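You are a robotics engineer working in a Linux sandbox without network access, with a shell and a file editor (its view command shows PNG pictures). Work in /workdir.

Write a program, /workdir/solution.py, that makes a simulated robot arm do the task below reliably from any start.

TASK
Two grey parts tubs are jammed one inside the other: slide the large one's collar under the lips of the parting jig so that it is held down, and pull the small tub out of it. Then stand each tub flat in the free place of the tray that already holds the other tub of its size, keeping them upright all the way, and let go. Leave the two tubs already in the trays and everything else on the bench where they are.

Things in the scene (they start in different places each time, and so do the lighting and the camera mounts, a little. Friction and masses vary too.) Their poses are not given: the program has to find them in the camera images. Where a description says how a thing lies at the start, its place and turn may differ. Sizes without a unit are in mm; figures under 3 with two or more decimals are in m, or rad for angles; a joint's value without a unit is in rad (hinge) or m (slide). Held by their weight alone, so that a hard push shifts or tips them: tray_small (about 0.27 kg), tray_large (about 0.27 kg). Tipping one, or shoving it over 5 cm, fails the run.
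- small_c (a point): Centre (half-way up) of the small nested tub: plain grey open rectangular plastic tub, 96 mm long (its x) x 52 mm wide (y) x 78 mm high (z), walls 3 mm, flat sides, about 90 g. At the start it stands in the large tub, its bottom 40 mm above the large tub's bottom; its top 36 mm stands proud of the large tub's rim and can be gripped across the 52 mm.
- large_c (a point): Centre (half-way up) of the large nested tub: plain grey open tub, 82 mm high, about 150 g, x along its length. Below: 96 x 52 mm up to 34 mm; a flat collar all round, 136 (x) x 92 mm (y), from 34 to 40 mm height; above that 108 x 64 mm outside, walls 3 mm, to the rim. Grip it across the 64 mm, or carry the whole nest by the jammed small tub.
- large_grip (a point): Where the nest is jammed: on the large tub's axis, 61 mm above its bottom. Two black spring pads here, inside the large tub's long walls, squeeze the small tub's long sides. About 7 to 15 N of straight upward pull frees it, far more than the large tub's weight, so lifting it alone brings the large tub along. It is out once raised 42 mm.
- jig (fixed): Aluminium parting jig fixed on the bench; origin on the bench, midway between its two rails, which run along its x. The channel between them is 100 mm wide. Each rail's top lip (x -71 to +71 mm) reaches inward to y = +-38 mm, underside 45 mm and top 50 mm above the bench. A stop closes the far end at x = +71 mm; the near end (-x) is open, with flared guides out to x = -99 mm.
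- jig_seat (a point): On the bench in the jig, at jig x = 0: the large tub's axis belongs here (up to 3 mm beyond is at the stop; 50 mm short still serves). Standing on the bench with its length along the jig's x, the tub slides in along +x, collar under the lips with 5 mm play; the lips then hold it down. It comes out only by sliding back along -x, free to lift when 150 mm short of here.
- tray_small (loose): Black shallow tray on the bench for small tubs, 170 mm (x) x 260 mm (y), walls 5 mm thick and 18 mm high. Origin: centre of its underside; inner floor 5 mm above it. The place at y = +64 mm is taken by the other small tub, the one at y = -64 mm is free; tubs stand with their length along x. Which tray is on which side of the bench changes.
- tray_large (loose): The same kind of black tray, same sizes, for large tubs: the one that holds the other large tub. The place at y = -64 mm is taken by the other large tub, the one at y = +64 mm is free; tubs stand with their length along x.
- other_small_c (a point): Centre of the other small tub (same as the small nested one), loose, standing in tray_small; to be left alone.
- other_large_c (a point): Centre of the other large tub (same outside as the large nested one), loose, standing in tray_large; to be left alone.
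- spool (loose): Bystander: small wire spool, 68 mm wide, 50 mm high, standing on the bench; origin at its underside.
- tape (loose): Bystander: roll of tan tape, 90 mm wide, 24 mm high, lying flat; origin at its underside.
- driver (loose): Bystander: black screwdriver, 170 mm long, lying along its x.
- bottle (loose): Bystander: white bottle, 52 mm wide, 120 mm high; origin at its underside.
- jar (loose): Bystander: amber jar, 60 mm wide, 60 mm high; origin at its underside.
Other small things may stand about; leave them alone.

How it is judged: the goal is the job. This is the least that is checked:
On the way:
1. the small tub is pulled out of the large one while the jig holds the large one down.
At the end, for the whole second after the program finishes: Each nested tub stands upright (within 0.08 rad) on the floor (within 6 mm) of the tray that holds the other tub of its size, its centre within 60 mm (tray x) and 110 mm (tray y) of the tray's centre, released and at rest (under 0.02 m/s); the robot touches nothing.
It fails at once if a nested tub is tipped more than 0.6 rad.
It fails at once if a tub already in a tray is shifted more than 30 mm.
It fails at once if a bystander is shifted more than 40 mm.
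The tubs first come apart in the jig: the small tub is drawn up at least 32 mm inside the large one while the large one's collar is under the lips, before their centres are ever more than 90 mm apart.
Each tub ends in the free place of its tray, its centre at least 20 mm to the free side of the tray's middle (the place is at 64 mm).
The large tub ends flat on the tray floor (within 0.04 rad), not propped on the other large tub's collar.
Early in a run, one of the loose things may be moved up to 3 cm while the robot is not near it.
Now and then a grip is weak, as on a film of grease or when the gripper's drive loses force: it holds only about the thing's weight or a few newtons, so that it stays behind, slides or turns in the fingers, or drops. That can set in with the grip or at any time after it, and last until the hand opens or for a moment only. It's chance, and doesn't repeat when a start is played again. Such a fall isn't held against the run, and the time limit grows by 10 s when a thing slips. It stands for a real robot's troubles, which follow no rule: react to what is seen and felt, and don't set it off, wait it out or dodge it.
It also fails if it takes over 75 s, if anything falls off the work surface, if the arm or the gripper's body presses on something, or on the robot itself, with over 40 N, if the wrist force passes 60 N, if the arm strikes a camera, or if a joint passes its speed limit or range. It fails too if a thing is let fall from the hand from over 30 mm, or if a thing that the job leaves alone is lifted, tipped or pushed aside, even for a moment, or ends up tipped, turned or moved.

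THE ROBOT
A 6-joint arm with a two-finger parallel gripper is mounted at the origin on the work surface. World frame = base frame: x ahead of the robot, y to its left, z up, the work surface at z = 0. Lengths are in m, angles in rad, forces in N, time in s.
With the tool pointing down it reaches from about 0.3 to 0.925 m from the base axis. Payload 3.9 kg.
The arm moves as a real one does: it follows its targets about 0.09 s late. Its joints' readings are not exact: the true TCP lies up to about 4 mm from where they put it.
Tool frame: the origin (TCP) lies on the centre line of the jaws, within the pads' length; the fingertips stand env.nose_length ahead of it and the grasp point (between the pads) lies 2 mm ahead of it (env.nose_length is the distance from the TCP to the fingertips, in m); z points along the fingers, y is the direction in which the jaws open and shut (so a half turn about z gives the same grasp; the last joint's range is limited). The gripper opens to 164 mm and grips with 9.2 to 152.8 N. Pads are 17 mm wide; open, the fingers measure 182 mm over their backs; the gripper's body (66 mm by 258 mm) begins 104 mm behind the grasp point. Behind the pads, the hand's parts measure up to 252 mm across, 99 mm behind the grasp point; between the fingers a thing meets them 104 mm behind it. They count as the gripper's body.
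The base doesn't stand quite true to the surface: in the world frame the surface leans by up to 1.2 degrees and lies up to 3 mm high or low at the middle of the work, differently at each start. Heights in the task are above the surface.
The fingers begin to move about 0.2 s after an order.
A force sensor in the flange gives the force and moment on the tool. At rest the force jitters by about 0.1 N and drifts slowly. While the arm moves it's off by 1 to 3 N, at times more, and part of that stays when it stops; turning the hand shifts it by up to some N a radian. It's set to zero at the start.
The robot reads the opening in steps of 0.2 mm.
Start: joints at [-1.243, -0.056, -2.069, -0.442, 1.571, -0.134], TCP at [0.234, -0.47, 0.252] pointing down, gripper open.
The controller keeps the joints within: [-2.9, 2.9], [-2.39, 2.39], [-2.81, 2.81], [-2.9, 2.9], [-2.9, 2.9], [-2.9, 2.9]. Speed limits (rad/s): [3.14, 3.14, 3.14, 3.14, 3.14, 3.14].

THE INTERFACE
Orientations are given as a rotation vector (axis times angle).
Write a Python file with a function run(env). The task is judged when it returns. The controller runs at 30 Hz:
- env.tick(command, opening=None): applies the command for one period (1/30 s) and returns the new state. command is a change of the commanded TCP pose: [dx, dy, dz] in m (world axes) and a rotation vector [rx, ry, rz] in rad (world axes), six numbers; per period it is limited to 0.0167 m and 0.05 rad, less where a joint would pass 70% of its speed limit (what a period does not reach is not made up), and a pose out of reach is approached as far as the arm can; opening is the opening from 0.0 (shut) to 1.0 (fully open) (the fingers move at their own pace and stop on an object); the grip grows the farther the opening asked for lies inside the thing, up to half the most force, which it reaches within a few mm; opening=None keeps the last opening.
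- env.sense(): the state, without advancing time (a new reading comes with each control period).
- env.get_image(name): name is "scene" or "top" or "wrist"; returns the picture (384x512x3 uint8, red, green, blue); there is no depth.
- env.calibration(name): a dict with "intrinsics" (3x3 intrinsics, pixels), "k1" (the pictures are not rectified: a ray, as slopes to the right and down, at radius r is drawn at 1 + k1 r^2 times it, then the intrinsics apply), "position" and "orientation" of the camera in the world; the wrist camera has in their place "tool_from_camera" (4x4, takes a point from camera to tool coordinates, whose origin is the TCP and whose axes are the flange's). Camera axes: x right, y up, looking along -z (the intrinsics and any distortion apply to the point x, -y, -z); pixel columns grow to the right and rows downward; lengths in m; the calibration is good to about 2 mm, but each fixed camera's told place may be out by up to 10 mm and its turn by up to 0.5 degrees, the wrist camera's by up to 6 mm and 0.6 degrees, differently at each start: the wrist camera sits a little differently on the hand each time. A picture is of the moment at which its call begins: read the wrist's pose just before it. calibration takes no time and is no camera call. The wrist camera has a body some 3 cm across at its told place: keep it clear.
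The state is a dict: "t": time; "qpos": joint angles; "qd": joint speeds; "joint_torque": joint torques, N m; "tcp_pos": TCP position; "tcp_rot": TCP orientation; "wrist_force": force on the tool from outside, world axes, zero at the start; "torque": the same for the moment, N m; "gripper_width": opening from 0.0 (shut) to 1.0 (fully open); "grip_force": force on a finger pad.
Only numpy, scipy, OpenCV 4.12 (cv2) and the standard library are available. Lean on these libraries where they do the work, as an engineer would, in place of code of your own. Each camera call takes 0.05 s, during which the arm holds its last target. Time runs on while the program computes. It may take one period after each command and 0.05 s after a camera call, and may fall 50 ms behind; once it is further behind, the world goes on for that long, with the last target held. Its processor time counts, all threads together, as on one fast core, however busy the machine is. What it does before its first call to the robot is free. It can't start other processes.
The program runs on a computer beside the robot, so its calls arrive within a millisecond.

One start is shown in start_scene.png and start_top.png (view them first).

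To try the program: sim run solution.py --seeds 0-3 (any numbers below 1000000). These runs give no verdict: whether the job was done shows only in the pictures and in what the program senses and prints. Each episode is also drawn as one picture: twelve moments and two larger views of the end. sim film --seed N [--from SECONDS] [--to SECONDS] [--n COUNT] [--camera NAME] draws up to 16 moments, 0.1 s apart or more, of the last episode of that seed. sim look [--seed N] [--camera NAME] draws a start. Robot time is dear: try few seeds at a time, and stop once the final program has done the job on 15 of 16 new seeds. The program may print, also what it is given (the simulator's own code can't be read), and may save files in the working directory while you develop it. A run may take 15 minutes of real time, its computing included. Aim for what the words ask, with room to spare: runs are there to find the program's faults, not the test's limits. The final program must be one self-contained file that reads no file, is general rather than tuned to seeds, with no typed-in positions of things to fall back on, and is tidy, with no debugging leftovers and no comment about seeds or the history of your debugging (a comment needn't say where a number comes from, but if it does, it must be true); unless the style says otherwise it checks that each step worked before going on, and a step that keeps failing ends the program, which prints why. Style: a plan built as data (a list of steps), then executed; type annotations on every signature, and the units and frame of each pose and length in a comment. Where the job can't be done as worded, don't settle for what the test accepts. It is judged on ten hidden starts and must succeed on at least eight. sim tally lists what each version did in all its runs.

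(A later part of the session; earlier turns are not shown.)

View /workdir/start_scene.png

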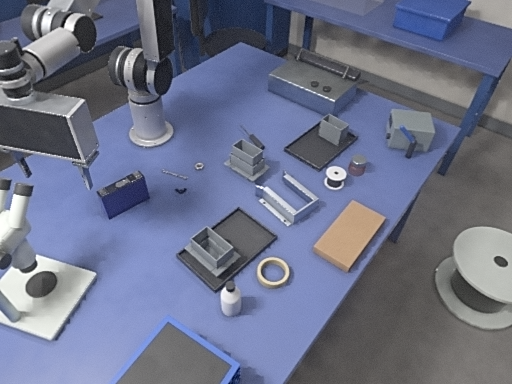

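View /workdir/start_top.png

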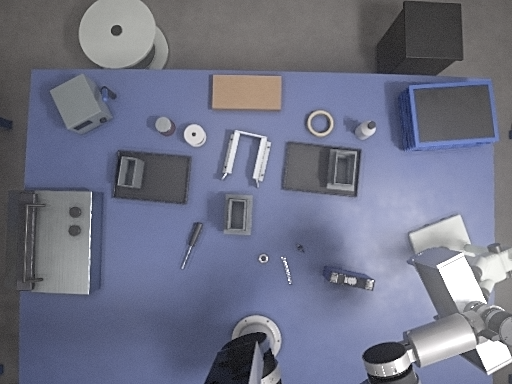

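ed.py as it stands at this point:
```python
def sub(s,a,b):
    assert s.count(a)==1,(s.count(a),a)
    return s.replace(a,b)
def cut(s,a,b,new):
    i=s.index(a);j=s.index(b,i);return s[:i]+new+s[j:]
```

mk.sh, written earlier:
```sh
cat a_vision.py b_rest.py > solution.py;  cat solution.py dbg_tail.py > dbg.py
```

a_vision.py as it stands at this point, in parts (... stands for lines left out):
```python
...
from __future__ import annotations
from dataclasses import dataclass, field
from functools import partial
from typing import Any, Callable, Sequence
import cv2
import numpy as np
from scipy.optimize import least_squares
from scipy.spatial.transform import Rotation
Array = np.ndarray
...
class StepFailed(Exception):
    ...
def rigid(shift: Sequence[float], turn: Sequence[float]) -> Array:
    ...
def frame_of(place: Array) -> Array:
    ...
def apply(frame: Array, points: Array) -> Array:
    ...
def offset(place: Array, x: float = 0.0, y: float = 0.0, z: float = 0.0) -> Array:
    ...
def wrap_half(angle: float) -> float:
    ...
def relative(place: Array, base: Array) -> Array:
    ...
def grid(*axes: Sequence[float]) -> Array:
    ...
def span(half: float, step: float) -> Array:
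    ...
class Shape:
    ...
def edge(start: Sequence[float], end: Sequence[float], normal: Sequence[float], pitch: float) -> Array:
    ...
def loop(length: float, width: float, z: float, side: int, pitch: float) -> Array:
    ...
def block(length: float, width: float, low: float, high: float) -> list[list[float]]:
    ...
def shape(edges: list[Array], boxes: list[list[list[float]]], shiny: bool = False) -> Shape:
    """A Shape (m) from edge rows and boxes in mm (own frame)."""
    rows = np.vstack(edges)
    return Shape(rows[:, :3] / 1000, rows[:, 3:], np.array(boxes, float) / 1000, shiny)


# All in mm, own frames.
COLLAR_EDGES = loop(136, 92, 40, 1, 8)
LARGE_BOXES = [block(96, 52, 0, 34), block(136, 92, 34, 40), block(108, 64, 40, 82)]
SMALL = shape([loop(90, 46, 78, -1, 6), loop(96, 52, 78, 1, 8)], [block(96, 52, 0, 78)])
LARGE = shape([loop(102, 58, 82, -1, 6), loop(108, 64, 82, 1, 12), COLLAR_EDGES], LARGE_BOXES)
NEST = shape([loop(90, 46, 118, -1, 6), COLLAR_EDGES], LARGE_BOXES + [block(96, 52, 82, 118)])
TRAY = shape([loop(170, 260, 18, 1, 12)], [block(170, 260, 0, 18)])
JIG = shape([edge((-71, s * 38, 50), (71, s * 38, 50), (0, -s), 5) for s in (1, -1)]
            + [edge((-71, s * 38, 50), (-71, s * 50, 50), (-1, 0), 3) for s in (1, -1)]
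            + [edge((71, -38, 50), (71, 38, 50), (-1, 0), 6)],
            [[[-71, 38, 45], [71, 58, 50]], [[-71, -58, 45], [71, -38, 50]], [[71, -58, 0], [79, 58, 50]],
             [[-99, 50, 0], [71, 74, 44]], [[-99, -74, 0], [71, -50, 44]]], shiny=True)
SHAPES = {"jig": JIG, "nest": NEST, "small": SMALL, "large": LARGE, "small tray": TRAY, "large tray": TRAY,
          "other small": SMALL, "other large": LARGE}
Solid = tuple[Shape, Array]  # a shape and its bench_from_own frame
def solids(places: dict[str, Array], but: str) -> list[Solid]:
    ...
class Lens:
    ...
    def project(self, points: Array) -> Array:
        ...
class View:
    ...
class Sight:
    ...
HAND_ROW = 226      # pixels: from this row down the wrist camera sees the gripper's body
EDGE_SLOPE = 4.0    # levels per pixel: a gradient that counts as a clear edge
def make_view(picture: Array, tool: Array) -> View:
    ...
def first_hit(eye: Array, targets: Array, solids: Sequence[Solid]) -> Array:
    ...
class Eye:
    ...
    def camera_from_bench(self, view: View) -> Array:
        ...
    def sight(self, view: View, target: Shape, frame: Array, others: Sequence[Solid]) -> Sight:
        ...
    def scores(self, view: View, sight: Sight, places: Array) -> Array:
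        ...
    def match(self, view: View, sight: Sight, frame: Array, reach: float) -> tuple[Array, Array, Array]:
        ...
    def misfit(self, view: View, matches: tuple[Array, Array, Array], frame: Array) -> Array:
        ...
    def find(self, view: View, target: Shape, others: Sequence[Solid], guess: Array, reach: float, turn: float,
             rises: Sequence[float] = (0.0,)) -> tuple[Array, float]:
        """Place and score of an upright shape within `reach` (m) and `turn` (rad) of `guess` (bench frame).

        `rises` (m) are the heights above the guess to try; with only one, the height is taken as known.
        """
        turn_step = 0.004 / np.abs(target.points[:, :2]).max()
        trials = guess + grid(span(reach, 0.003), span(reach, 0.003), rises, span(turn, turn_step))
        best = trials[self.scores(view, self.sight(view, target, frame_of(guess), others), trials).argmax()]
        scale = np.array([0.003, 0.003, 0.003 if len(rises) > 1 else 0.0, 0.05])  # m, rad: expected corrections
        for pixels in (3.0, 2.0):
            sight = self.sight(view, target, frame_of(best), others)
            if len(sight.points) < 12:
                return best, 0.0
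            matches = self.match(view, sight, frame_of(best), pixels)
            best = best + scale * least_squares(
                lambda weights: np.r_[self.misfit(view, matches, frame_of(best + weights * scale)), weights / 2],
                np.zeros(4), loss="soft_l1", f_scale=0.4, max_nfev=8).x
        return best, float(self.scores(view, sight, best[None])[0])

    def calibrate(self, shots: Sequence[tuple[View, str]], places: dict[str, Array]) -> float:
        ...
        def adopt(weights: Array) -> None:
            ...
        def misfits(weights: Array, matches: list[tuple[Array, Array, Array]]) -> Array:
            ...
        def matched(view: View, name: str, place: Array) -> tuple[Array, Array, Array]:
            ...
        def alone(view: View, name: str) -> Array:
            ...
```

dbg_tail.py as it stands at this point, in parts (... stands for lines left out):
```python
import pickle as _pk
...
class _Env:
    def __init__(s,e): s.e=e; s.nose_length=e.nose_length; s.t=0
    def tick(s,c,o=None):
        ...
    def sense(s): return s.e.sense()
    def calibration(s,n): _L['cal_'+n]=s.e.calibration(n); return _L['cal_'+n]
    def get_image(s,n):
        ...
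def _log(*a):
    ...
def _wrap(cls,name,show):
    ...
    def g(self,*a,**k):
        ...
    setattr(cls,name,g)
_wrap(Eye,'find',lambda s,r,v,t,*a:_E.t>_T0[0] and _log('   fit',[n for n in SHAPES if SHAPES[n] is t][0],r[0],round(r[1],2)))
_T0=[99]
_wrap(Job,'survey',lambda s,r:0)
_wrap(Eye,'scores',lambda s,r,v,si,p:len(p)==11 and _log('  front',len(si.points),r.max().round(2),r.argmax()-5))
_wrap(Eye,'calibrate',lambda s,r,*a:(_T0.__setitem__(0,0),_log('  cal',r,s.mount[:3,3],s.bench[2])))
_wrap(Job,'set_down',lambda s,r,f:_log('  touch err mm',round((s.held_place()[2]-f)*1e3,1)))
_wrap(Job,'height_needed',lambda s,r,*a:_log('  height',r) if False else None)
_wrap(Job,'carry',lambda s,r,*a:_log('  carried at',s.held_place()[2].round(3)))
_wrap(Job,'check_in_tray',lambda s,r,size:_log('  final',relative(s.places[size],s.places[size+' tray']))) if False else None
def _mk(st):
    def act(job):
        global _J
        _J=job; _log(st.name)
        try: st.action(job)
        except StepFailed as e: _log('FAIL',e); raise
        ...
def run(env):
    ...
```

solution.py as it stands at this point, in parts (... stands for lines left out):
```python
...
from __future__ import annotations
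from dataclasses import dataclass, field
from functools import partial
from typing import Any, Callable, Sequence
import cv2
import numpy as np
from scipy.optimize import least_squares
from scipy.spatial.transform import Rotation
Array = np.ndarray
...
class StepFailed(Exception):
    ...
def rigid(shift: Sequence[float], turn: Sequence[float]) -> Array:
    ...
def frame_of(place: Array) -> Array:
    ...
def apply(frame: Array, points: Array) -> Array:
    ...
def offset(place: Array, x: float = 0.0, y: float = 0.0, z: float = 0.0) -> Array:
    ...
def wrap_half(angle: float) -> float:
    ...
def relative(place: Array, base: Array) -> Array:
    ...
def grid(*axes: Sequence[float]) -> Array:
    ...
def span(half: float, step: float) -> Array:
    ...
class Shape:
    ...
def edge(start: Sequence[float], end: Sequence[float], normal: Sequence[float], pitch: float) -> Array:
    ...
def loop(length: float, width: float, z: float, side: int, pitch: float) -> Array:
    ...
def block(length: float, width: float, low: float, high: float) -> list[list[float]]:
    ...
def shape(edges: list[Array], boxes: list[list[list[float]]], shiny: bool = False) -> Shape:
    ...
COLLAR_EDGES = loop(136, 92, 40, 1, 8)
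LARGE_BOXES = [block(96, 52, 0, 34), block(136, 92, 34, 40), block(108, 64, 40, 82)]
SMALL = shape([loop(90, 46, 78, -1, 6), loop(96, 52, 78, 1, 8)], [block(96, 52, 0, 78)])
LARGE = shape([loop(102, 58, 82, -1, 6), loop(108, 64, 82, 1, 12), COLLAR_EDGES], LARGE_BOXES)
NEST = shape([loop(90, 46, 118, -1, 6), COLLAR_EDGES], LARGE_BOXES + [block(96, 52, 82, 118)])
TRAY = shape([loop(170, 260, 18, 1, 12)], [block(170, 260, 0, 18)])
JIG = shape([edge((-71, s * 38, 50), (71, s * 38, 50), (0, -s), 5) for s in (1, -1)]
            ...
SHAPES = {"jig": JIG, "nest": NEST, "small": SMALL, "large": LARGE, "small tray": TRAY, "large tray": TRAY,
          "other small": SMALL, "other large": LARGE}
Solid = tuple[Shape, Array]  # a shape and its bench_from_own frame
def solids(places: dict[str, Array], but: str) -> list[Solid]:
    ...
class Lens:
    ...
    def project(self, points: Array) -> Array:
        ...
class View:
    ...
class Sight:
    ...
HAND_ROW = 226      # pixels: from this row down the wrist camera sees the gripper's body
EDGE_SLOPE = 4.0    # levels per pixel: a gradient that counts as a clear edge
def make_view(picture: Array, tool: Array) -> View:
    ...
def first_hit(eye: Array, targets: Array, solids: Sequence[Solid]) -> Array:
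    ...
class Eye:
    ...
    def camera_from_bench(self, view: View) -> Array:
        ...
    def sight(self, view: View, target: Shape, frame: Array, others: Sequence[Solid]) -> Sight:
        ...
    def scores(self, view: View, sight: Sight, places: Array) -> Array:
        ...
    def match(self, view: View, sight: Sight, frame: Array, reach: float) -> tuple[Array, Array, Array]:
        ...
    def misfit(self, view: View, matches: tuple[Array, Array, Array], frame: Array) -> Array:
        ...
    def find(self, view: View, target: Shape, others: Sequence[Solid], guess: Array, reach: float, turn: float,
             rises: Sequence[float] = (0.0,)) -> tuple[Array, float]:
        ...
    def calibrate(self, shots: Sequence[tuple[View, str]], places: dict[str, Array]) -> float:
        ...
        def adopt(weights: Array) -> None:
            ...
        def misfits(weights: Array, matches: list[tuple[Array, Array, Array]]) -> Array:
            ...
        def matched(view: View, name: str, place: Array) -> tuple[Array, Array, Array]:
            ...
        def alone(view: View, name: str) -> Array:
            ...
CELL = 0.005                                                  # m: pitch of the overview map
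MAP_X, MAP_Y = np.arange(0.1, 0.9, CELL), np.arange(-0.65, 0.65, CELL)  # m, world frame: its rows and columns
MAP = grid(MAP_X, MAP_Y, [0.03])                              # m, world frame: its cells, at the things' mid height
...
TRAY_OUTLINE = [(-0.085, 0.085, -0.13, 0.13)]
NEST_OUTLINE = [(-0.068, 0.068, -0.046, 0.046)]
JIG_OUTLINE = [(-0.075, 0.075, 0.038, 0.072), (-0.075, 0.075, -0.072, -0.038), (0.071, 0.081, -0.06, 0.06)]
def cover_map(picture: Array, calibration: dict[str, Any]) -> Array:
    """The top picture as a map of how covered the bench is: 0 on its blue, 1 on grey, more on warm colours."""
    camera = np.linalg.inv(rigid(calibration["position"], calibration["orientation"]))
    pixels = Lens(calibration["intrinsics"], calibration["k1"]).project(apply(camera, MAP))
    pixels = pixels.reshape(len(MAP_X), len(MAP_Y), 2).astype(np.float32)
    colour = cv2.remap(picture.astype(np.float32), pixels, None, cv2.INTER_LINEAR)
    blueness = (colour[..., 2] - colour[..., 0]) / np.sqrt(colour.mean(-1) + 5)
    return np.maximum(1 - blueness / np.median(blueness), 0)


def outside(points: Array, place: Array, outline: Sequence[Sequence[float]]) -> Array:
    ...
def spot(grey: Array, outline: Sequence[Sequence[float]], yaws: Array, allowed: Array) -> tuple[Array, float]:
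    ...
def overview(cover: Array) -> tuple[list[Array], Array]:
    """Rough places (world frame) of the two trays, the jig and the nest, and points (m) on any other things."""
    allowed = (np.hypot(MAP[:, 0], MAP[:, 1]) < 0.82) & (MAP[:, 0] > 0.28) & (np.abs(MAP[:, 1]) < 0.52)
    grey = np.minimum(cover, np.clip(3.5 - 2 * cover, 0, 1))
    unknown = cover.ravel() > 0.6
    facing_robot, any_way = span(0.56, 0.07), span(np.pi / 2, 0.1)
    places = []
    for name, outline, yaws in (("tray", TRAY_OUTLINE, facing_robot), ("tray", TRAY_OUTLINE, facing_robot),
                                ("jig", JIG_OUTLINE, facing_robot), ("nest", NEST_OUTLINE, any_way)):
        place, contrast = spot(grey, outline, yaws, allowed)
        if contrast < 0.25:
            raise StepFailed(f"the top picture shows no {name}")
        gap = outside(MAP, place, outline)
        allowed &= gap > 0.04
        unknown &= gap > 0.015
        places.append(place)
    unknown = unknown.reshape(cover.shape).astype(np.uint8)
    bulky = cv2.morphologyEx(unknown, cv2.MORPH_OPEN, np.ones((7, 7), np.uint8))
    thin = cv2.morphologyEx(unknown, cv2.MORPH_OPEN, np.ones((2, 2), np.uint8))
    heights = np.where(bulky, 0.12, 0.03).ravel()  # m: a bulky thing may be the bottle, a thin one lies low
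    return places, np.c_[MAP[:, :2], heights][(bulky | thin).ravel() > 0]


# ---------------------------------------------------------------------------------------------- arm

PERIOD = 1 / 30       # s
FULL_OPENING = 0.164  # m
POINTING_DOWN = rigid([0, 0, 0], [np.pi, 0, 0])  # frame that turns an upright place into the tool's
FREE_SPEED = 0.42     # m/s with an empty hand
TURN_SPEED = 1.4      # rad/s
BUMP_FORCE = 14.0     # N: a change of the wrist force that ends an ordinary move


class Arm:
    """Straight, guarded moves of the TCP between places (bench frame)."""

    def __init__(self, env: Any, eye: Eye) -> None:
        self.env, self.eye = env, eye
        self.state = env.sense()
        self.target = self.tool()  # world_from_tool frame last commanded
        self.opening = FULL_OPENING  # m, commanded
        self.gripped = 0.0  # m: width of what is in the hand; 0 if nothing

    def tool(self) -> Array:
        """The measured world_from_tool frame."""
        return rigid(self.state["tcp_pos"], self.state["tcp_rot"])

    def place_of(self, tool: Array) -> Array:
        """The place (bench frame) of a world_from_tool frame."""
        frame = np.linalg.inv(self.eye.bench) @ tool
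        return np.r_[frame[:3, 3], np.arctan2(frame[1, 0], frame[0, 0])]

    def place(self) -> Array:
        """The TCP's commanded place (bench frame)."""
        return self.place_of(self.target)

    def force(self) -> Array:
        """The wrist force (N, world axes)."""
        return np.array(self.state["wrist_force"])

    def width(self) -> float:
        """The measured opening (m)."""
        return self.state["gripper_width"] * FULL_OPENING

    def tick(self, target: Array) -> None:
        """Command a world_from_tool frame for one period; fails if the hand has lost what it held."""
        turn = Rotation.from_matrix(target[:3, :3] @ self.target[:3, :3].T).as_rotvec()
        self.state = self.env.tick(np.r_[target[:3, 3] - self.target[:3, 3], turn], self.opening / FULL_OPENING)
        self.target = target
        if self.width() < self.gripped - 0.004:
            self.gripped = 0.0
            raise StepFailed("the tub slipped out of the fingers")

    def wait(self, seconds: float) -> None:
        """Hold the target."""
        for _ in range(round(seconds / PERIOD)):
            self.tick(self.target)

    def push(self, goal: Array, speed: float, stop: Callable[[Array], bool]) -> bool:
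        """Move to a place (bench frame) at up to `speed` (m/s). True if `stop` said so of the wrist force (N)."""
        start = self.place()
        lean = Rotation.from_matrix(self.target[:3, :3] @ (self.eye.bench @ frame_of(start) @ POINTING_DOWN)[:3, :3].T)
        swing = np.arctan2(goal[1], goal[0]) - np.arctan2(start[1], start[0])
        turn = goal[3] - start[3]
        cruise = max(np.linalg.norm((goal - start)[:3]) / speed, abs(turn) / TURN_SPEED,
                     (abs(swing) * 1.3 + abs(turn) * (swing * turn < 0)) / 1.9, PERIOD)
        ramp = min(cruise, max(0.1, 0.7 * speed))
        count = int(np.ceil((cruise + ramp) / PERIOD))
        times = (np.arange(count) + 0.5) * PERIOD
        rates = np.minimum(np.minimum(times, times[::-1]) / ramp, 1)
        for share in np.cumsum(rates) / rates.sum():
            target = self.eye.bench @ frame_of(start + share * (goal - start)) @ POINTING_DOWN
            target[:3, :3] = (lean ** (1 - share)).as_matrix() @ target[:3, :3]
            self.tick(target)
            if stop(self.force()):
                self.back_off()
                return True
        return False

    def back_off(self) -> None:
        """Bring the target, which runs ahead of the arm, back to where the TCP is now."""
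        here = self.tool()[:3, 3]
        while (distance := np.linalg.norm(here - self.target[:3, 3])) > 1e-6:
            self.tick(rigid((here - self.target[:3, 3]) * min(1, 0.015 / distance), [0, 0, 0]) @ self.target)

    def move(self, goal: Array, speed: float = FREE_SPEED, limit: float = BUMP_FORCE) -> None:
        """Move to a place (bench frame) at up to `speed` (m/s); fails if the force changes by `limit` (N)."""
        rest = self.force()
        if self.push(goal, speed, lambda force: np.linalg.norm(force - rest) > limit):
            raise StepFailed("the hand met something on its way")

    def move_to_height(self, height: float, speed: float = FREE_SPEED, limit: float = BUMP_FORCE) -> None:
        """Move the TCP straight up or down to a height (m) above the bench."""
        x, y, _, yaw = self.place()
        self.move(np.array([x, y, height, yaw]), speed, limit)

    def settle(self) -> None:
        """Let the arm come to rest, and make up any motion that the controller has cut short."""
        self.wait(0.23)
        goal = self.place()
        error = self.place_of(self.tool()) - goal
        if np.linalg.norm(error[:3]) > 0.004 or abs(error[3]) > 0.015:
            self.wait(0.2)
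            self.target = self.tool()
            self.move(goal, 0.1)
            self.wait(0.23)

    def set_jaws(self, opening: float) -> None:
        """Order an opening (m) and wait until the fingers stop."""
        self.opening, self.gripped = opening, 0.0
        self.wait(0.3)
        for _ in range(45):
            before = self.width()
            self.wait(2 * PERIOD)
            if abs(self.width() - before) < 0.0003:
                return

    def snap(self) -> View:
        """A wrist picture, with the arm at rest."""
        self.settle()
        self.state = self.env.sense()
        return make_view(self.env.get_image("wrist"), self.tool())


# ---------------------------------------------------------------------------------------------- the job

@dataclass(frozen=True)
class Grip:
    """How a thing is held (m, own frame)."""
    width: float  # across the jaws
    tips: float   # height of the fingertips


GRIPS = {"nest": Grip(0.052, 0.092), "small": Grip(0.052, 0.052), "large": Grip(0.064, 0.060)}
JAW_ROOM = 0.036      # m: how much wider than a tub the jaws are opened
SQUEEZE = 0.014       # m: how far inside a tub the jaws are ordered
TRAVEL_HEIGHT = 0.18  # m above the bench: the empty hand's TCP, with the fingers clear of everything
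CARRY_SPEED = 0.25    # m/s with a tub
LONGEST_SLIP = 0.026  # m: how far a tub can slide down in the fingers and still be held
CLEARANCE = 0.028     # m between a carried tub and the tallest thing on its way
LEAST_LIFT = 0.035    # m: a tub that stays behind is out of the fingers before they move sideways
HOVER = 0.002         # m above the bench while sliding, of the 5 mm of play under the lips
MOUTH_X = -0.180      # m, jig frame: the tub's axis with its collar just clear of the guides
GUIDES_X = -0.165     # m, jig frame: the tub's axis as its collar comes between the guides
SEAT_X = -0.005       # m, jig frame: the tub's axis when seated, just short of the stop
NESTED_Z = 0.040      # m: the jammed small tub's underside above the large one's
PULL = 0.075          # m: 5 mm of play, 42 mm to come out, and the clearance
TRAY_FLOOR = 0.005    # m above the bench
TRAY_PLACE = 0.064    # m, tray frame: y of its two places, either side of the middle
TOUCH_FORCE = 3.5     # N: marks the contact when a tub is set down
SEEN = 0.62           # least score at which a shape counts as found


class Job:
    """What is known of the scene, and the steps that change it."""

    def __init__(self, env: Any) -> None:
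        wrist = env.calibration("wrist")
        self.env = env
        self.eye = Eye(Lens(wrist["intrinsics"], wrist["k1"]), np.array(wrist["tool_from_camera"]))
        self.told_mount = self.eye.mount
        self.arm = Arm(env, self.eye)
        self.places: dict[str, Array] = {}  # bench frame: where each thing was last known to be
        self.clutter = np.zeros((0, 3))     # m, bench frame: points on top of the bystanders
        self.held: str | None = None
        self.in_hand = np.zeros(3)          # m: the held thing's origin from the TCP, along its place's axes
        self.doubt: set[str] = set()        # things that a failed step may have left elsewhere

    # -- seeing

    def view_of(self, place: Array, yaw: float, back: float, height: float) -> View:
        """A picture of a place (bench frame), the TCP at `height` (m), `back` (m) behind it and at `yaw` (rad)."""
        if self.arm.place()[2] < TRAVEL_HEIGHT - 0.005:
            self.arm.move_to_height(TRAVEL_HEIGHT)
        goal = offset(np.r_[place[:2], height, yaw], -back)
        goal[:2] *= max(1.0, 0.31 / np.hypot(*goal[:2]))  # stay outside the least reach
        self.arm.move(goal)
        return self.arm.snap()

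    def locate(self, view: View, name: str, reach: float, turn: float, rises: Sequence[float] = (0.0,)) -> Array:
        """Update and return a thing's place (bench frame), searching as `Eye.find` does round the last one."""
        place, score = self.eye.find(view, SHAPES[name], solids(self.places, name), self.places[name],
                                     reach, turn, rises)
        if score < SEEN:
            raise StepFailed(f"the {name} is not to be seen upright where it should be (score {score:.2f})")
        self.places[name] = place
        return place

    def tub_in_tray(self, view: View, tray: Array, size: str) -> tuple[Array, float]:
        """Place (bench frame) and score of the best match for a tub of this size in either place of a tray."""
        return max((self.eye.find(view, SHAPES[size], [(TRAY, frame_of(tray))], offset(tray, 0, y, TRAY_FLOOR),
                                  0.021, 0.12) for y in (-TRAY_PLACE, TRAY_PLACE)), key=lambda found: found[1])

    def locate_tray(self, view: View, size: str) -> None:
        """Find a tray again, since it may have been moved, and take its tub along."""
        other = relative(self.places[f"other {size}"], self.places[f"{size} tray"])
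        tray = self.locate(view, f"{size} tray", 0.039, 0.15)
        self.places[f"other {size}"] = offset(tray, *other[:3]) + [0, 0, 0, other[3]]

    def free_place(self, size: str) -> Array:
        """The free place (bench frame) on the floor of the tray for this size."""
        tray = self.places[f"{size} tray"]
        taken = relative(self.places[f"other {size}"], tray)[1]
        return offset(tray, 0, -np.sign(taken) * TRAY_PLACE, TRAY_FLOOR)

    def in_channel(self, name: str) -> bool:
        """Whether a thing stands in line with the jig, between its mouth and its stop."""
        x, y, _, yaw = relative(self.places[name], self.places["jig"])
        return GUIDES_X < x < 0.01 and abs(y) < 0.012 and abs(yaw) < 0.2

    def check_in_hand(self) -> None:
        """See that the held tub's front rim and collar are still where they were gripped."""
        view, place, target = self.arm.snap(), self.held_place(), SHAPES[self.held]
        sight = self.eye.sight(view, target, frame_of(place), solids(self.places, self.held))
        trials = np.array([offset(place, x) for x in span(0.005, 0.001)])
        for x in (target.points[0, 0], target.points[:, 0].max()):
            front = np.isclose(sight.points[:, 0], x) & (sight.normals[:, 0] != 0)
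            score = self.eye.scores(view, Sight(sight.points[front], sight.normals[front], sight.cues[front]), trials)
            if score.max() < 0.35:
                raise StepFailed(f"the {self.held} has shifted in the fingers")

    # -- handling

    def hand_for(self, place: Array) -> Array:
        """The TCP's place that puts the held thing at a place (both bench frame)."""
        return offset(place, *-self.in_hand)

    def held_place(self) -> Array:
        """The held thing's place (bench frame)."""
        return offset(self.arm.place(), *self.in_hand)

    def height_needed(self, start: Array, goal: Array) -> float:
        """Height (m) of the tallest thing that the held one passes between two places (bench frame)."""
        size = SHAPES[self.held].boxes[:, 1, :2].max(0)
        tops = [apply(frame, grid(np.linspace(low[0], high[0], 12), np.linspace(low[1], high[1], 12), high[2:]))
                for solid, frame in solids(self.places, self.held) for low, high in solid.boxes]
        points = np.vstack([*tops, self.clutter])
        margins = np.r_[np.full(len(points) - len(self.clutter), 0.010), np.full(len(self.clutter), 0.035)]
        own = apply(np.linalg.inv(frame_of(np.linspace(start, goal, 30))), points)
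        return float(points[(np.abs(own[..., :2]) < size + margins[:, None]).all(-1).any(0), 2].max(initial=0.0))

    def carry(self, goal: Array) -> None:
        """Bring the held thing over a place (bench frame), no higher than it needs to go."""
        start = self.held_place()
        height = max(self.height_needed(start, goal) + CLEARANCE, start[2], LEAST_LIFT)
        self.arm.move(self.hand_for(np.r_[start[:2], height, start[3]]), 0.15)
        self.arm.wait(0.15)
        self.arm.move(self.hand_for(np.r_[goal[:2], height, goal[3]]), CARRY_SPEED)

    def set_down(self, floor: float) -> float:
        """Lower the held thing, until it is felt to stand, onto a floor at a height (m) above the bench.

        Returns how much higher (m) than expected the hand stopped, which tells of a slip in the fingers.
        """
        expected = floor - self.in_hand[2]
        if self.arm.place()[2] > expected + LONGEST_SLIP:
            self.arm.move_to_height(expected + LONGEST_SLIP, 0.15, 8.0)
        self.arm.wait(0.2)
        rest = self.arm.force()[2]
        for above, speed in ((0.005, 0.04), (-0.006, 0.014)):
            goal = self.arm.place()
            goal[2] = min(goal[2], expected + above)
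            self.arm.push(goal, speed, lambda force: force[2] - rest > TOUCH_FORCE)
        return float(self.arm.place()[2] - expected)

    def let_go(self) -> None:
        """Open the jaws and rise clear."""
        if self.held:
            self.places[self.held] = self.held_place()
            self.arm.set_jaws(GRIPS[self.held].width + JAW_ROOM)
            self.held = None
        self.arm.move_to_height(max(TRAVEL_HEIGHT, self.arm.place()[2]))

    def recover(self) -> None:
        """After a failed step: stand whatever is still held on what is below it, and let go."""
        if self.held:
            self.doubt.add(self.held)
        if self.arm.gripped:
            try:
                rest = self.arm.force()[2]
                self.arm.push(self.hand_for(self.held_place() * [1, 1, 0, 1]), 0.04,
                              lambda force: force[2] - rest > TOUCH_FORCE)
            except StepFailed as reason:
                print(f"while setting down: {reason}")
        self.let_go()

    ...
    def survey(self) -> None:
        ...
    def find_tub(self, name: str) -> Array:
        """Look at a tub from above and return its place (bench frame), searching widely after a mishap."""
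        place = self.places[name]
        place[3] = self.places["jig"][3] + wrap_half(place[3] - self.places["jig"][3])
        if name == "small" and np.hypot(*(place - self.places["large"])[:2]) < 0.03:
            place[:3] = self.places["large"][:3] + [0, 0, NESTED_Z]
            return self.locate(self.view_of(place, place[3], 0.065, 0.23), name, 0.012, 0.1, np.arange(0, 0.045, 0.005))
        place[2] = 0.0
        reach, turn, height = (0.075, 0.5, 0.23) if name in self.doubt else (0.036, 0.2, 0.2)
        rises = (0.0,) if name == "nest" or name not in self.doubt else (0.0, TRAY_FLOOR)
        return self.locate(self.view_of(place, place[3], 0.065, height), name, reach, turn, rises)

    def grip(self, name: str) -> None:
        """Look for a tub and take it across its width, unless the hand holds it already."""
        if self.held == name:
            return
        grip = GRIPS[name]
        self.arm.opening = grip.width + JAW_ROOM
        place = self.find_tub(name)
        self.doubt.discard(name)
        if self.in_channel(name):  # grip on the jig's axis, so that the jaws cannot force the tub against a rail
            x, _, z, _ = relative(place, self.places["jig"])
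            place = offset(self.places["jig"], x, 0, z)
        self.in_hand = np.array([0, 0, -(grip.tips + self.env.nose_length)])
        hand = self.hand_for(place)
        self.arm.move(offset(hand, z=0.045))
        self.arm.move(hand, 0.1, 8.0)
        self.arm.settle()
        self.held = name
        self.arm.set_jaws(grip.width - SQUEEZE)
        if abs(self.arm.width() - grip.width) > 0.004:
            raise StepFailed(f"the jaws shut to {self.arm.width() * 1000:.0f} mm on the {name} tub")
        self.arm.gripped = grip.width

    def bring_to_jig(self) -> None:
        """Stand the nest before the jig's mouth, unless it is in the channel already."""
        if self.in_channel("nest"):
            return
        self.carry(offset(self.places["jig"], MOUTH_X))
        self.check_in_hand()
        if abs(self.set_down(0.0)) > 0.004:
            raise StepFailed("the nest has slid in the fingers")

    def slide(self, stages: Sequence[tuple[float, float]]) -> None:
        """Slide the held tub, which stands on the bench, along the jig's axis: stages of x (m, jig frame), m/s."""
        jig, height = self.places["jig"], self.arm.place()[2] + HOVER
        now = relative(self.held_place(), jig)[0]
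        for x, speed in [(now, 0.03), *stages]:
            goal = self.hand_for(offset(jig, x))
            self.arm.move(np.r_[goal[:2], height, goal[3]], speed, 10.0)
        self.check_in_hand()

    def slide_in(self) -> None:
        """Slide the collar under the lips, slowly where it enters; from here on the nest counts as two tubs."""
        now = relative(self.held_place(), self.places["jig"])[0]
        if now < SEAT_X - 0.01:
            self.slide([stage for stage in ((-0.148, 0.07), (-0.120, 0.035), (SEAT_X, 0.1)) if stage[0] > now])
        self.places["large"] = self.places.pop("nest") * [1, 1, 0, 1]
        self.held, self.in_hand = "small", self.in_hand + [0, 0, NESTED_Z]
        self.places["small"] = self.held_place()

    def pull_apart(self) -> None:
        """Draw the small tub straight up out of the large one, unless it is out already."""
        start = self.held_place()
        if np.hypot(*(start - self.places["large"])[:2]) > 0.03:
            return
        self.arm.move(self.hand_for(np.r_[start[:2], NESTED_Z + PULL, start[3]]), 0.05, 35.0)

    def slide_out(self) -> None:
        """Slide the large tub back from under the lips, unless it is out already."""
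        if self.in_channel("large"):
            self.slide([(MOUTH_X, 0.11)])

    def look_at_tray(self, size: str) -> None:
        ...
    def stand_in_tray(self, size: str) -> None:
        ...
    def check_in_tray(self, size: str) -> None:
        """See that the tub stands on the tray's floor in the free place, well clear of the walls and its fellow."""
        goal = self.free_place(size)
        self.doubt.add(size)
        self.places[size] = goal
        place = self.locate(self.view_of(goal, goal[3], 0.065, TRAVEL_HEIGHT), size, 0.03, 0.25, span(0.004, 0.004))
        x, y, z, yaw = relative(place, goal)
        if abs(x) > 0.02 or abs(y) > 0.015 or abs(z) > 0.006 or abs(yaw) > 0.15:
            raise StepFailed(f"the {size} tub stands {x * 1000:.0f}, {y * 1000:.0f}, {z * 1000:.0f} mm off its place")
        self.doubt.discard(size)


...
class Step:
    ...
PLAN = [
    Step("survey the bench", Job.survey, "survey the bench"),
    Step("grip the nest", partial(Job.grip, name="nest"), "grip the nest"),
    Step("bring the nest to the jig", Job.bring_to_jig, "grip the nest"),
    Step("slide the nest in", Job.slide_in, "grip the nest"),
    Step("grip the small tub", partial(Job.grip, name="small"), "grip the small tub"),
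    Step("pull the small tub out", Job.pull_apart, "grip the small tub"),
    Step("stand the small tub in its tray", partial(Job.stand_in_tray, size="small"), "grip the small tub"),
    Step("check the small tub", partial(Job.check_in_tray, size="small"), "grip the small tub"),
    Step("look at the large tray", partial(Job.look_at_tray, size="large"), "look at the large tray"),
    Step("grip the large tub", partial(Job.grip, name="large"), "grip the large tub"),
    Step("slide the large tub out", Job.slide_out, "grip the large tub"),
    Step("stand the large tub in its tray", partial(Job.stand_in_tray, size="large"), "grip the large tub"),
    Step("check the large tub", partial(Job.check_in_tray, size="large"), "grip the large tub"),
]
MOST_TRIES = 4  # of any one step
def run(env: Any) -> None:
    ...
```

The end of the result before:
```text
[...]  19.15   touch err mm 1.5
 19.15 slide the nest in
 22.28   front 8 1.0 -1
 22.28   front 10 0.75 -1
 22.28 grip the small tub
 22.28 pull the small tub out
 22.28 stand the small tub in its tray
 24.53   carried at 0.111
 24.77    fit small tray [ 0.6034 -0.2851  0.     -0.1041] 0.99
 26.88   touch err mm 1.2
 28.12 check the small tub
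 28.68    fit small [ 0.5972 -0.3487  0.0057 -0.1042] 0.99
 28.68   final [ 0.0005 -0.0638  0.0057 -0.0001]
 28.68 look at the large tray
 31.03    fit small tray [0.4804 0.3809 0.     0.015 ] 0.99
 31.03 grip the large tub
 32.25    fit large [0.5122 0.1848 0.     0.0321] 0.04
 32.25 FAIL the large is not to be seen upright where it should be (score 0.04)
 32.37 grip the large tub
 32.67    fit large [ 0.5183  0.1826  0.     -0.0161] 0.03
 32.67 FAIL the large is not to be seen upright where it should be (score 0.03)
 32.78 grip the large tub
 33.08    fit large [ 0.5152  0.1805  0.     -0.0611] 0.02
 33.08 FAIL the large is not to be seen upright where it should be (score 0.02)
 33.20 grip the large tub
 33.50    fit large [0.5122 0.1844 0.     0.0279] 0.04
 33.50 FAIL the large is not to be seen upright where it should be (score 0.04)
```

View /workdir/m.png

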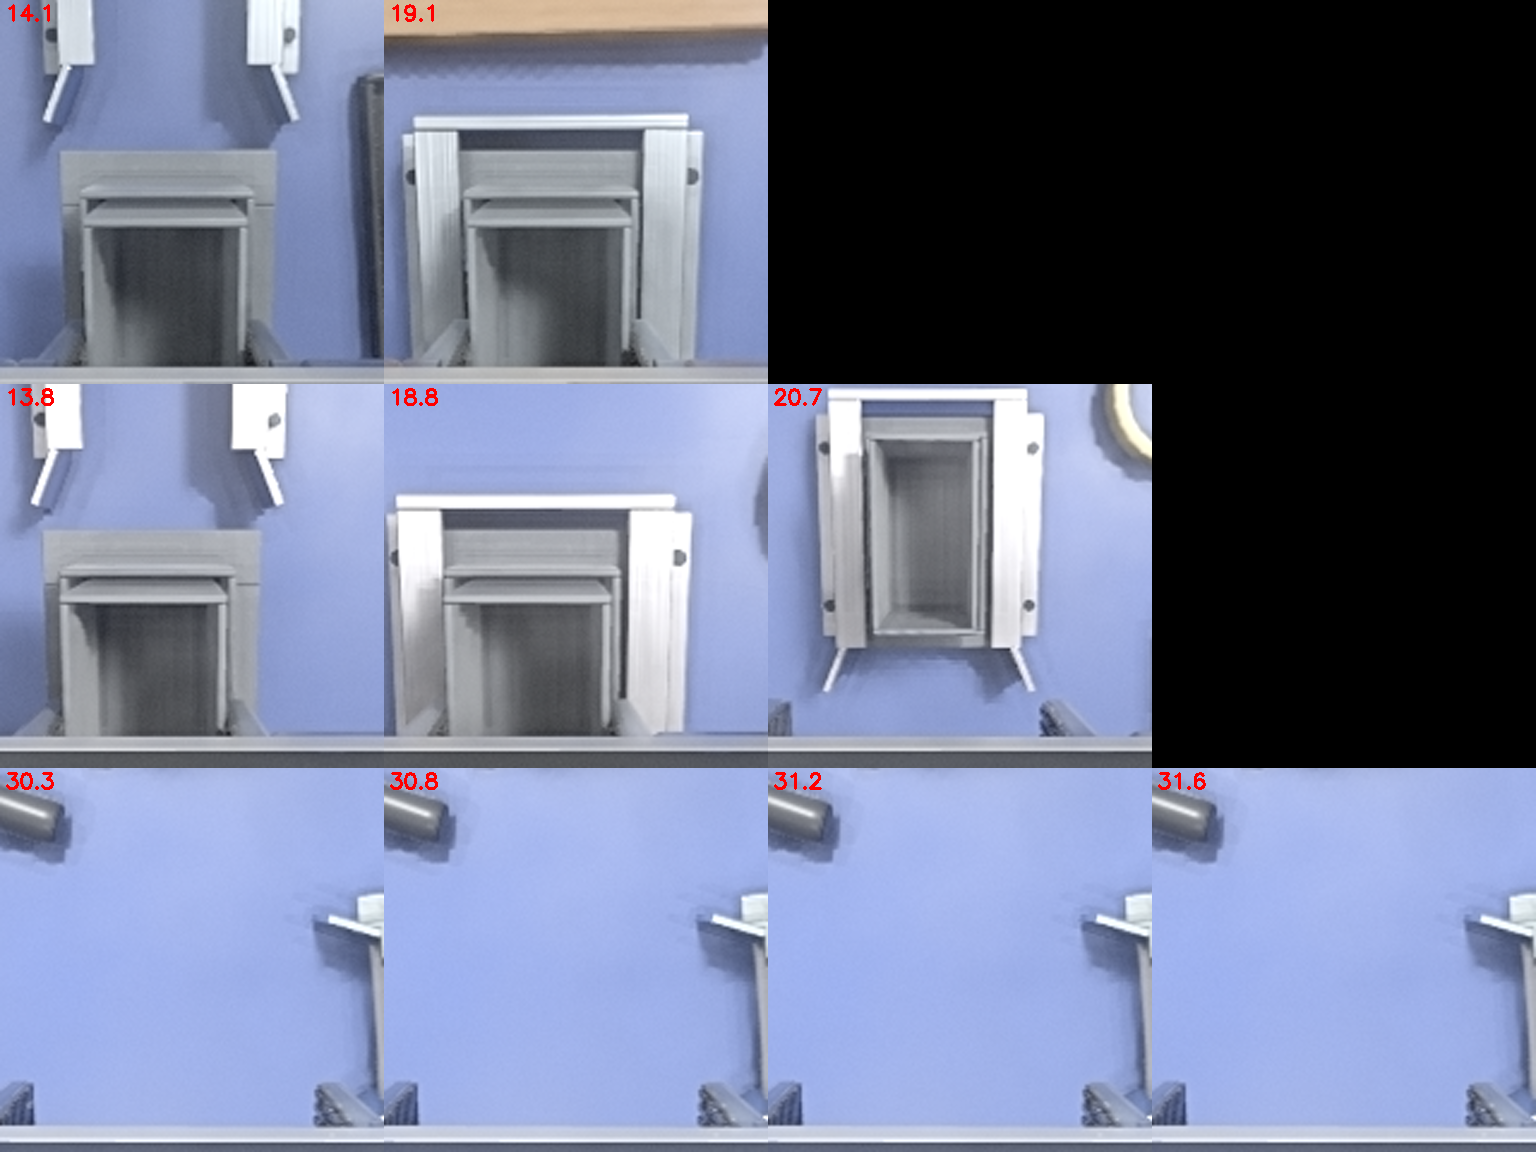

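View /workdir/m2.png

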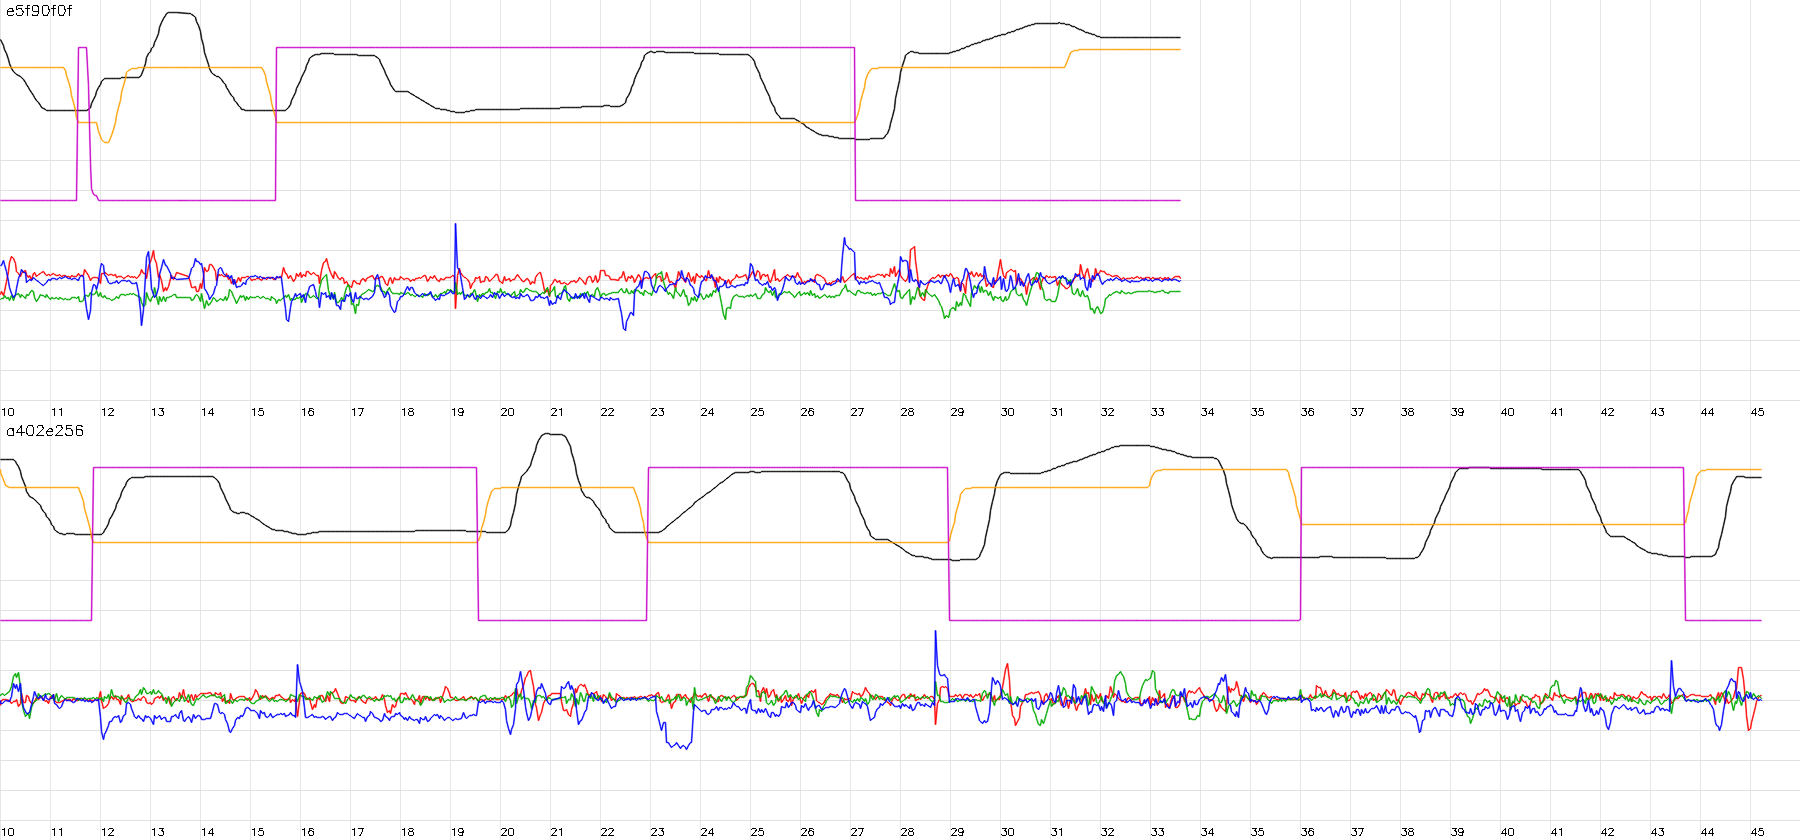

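```bash
cd /workdir; python3 - <<'E'
from ed import *
s=open('a_vision.py').read()
s=sub(s,'''        best = trials[self.scores(''','''        for solid, frame in others:
            if solid is target:  # never mistake a thing for its twin
                trials = trials[np.linalg.norm(trials[:, :2] - frame[:2, 3], axis=1) > 0.05]
        if not len(trials):
            return guess, 0.0
        best = trials[self.scores(''')
s=sub(s,"[[-99, 50, 0], [71, 74, 44]], [[-99, -74, 0], [71, -50, 44]]]","[[-99, 50, 0], [71, 68, 44]], [[-99, -68, 0], [71, -50, 44]]]")
open('a_vision.py','w').write(s)

s=open('b_rest.py').read()
s=sub(s,'''0 on its blue, 1 on grey, more on warm colours."""''','''0 on its own blue, 1 on grey, more on warm colours."""''')
s=sub(s,"return np.maximum(1 - blueness / np.median(blueness), 0)","return 1 - blueness / np.median(blueness)")
s=sub(s,"grey = np.minimum(cover, np.clip(3.5 - 2 * cover, 0, 1))","grey = np.clip(np.minimum(cover, 3.5 - 2 * cover), 0, 1)")
s=sub(s,"unknown = cover.ravel() > 0.6","unknown = np.abs(cover.ravel()) > 0.55")
s=sub(s,"    unknown = unknown.reshape(cover.shape).astype(np.uint8)\n","    unknown = cv2.morphologyEx(unknown.reshape(cover.shape).astype(np.uint8), cv2.MORPH_CLOSE, np.ones((3, 3), np.uint8))\n")
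s=sub(s,"np.where(bulky, 0.12, 0.03)","np.where(bulky, 0.12, 0.025)")
s=sub(s,'''    def snap(self)''','''    def check_grip(self) -> None:
        """Fail if the fingers do not press firmly on what they hold."""
        if self.state["grip_force"] < FIRM_GRIP:
            raise StepFailed(f"the grip is weak ({self.state['grip_force']:.0f} N)")

    def snap(self)''')
s=sub(s,"BUMP_FORCE = 14.0 ","FIRM_GRIP = 20.0      # N: least force on a pad for a grip to be trusted\nBUMP_FORCE = 14.0 ")
s=cut(s,"            score = self.eye.scores(view, Sight(","    # -- handling",'''            either_cue = [Sight(sight.points[front], sight.normals[front], np.full(front.sum(), cue)) for cue in (0, 1)]
            if max(self.eye.scores(view, edge_only, trials).max() for edge_only in either_cue) < 0.5:
                raise StepFailed(f"the {self.held} has shifted in the fingers")

''')
s=cut(s,"    def height_needed","    def set_down",'''    def obstacles(self) -> Array:
        """Rows of x, y, top (m, bench frame) and margin (m) for points on everything but the held thing."""
        rows = [np.c_[self.clutter, np.full(len(self.clutter), WIDE_MARGIN)]]
        for name, place in self.places.items():
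            margin = WIDE_MARGIN if name.startswith("other") and name not in self.confirmed else MARGIN
            for low, high in SHAPES[name].boxes if name != self.held else ():
                top = grid(np.linspace(low[0], high[0], 8), np.linspace(low[1], high[1], 8), high[2:])
                rows.append(np.c_[apply(frame_of(place), top), np.full(len(top), margin)])
        return np.vstack(rows)

    def route(self, start: Array, goal: Array) -> list[tuple[Array, float]]:
        """Level legs for the held thing, each an end (bench frame) and a height (m), that risk the least fall.

        The way may leave the start and enter the goal by a short side step, to pass round tall things.
        """
        obstacles, size = self.obstacles(), SHAPES[self.held].boxes[:, 1, :2].max(0)

        def height(begin: Array, end: Array) -> float:
            near = obstacles[np.linalg.norm(obstacles[:, :2] - (begin + end)[:2] / 2, axis=1)
                             < np.linalg.norm((end - begin)[:2]) / 2 + 0.14]
            own = apply(np.linalg.inv(frame_of(np.linspace(begin, end, 20))), near[:, :3])
            swept = (np.abs(own[..., :2]) < size + near[:, 3:]).all(-1).any(0)
            return max(near[swept, 2].max(initial=0.0) + CLEARANCE, LEAST_LIFT)

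        def side_steps(place: Array, steps: Sequence[tuple[float, float]]) -> list[list[Array]]:
            spots = [offset(place, x, y) for x, y in steps]
            return [[]] + [[spot] for spot in spots if spot[0] > 0.32 and np.hypot(*spot[:2]) < 0.8]

        options = []
        for leave in side_steps(start, ((-0.17, 0), (0, 0.12), (0, -0.12), (-0.04, 0))):
            for enter in side_steps(goal, ((-0.16, 0), (0.16, 0), (-0.04, 0))):
                corners = [start, *leave, *enter, goal]
                legs = [(end, height(begin, end)) for begin, end in zip(corners, corners[1:])]
                seconds = [np.linalg.norm((end - begin)[:2]) / CARRY_SPEED + 0.6 for begin, end in zip(corners, corners[1:])]
                options.append((sum(time * level ** 2 for time, (_, level) in zip(seconds, legs)), legs))
        return min(options, key=lambda option: option[0])[1]

    def carry(self, goal: Array) -> None:
        """Bring the held thing over a place (bench frame), no higher than it needs to go."""
        for end, height in self.route(self.held_place(), goal):
            if abs(height - self.held_place()[2]) > 0.006:
                self.arm.move_to_height(height - self.in_hand[2], 0.15)
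                self.arm.wait(0.15)
            self.arm.check_grip()
            self.arm.move(self.hand_for(np.r_[end[:2], height, end[3]]), CARRY_SPEED)

''')
s=sub(s,"HOVER = 0.002 ","MARGIN = 0.010        # m between a carried tub and the side of a thing whose place is sure\nWIDE_MARGIN = 0.040   # m: the same for a thing that may have been moved since it was seen\nHOVER = 0.002 ")
s=sub(s,"        self.doubt: set[str] = set()        # things that a failed step may have left elsewhere\n",
"        self.doubt = 0                      # searches made so far for a tub that a failed step may have displaced\n        self.confirmed: set[str] = set()    # loose things seen again since the survey\n")
s=sub(s,"searches made so far for a tub that a failed step may have displaced","failed steps since the last good grip: the search for a tub widens")
s=sub(s,'''        self.places[f"other {size}"] = offset(tray, *other[:3]) + [0, 0, 0, other[3]]
''','''        self.places[f"other {size}"] = offset(tray, *other[:3]) + [0, 0, 0, other[3]]
        self.confirmed.add(f"other {size}")
''')
s=sub(s,'''        if self.held:
            self.doubt.add(self.held)
''','''        self.doubt += 1
''')
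s=cut(s,"        if name == \"small\" and np.hypot","    def grip(",'''        reach, turn = SEARCHES[min(self.doubt, len(SEARCHES) - 1)]
        if name == "small" and self.over_large(place):
            place[:3] = self.places["large"][:3] + [0, 0, NESTED_Z]
            reach, turn, rises = reach / 4, turn / 4, np.arange(0, 0.046, 0.005)  # it may be partly drawn out
        else:
            place[2] = 0.0
            rises = (0.0, 0.008) if self.doubt else (0.0,)  # it may have fallen into a tray, or onto its wall
        return self.locate(self.view_of(place, place[3], 0.065, 0.23 if self.doubt else 0.2), name, reach, turn, rises)

''')
s=sub(s,"SEEN = 0.62 ","SEARCHES = ((0.036, 0.2), (0.066, 0.4), (0.105, 0.9))  # m, rad: how far round its last place a tub is sought\nSEEN = 0.62 ")
s=sub(s,'''    def check_in_hand(self)''','''    def over_large(self, place: Array) -> bool:
        """Whether a place (bench frame) is in or above the large tub."""
        return np.hypot(*(place - self.places["large"])[:2]) < 0.04

    def check_in_hand(self)''')
s=sub(s,"        self.doubt.discard(name)\n        if self.in_channel","        if self.in_channel")
s=sub(s,"        self.arm.gripped = grip.width\n","        self.arm.gripped = grip.width\n        self.arm.check_grip()\n        self.doubt = 0\n")
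s=sub(s,"        self.doubt.add(size)\n","");s=sub(s,"        self.doubt.discard(size)\n","")
s=sub(s,'''        self.places["large"] = self.places.pop("nest") * [1, 1, 0, 1]
''','''        del self.places["nest"]
        self.places["large"] = self.held_place() * [1, 1, 0, 1]
''')
s=cut(s,"        if np.hypot(*(start - self.places","    def slide_out",'''        if not self.over_large(start):
            return
        self.arm.check_grip()
        rest = self.arm.force()[2]
        self.arm.move_to_height(NESTED_Z + PULL - self.in_hand[2], 0.055, 35.0)
        self.arm.wait(0.15)
        if self.arm.force()[2] < rest - 4.0:
            raise StepFailed("the small tub still drags")

''')
s=sub(s,"        for x, speed in [(now, 0.03), *stages]:\n","        for x, speed in [(now, 0.03), *stages]:\n            self.arm.check_grip()\n")
open('b_rest.py','w').write(s)
s=open('dbg_tail.py').read()
s=sub(s,"_wrap(Job,'height_needed',lambda s,r,*a:_log('  height',r) if False else None)","_wrap(Job,'route',lambda s,r,a,b:_log('  route',a,*[f'{e[[0,1,3]]}@{h:.3f}' for e,h in r]))")
s=sub(s,"_wrap(Job,'carry',lambda s,r,*a:_log('  carried at',s.held_place()[2].round(3)))\n","")
open('dbg_tail.py','w').write(s)
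E
sh mk.sh; cat > t5.py <<'E'
from solution import *
import pickle,glob,time
O=[]
for f in sorted(glob.glob('log/*.pkl'))[:12]:
    L=pickle.load(open(f,'rb'));cv=cover_map(L['imgs'][0][2],L['cal_top']);P,cl=overview(cv)
    J=Job.__new__(Job);J.clutter=cl;J.confirmed=set();pl={k:v for k,v in L['places'].items() if k not in('small','large')}
    jig=pl['jig'];nest=P[3];nest[3]=jig[3]+wrap_half(nest[3]-jig[3])
    im=cv2.cvtColor((255-cv.clip(0,1)*255).astype('u1'),cv2.COLOR_GRAY2BGR)
    for p in cl: im[round((p[0]-.1)/CELL),round((p[1]+.65)/CELL)]=(0,0,255) if p[2]>.1 else (0,200,255)
    im=cv2.resize(im[::-1,::-1],None,fx=2,fy=2);px=lambda p:(int((.65-p[1])/CELL*2),int((.9-p[0])/CELL*2))
    for h,col in(('nest',(0,160,0)),('small',(255,0,0)),('large',(255,0,255))):
        J.held=h;J.places=dict(pl)
        if h=='small':J.places['large']=jig
        if h=='large':J.confirmed={'other large'}
        a={'nest':nest,'small':jig,'large':offset(jig,MOUTH_X)}[h];b=offset(jig,MOUTH_X) if h=='nest' else J.free_place(h)
        t=time.time();r=J.route(a,b);dt=time.time()-t
        for e,z in r:
            cv2.line(im,px(a),px(e),col,2);cv2.putText(im,str(round(z*1e3)),px((a+e)/2),0,.45,col,1);a=e
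    O.append(im)
print(dt)
while len(O)%3:O.append(O[0]*0)
cv2.imwrite('m.png',np.vstack([np.hstack(O[i:i+3]) for i in range(0,len(O),3)]))
E
python3 t5.py
```

View /workdir/m.png

```text
0.022629499435424805
```

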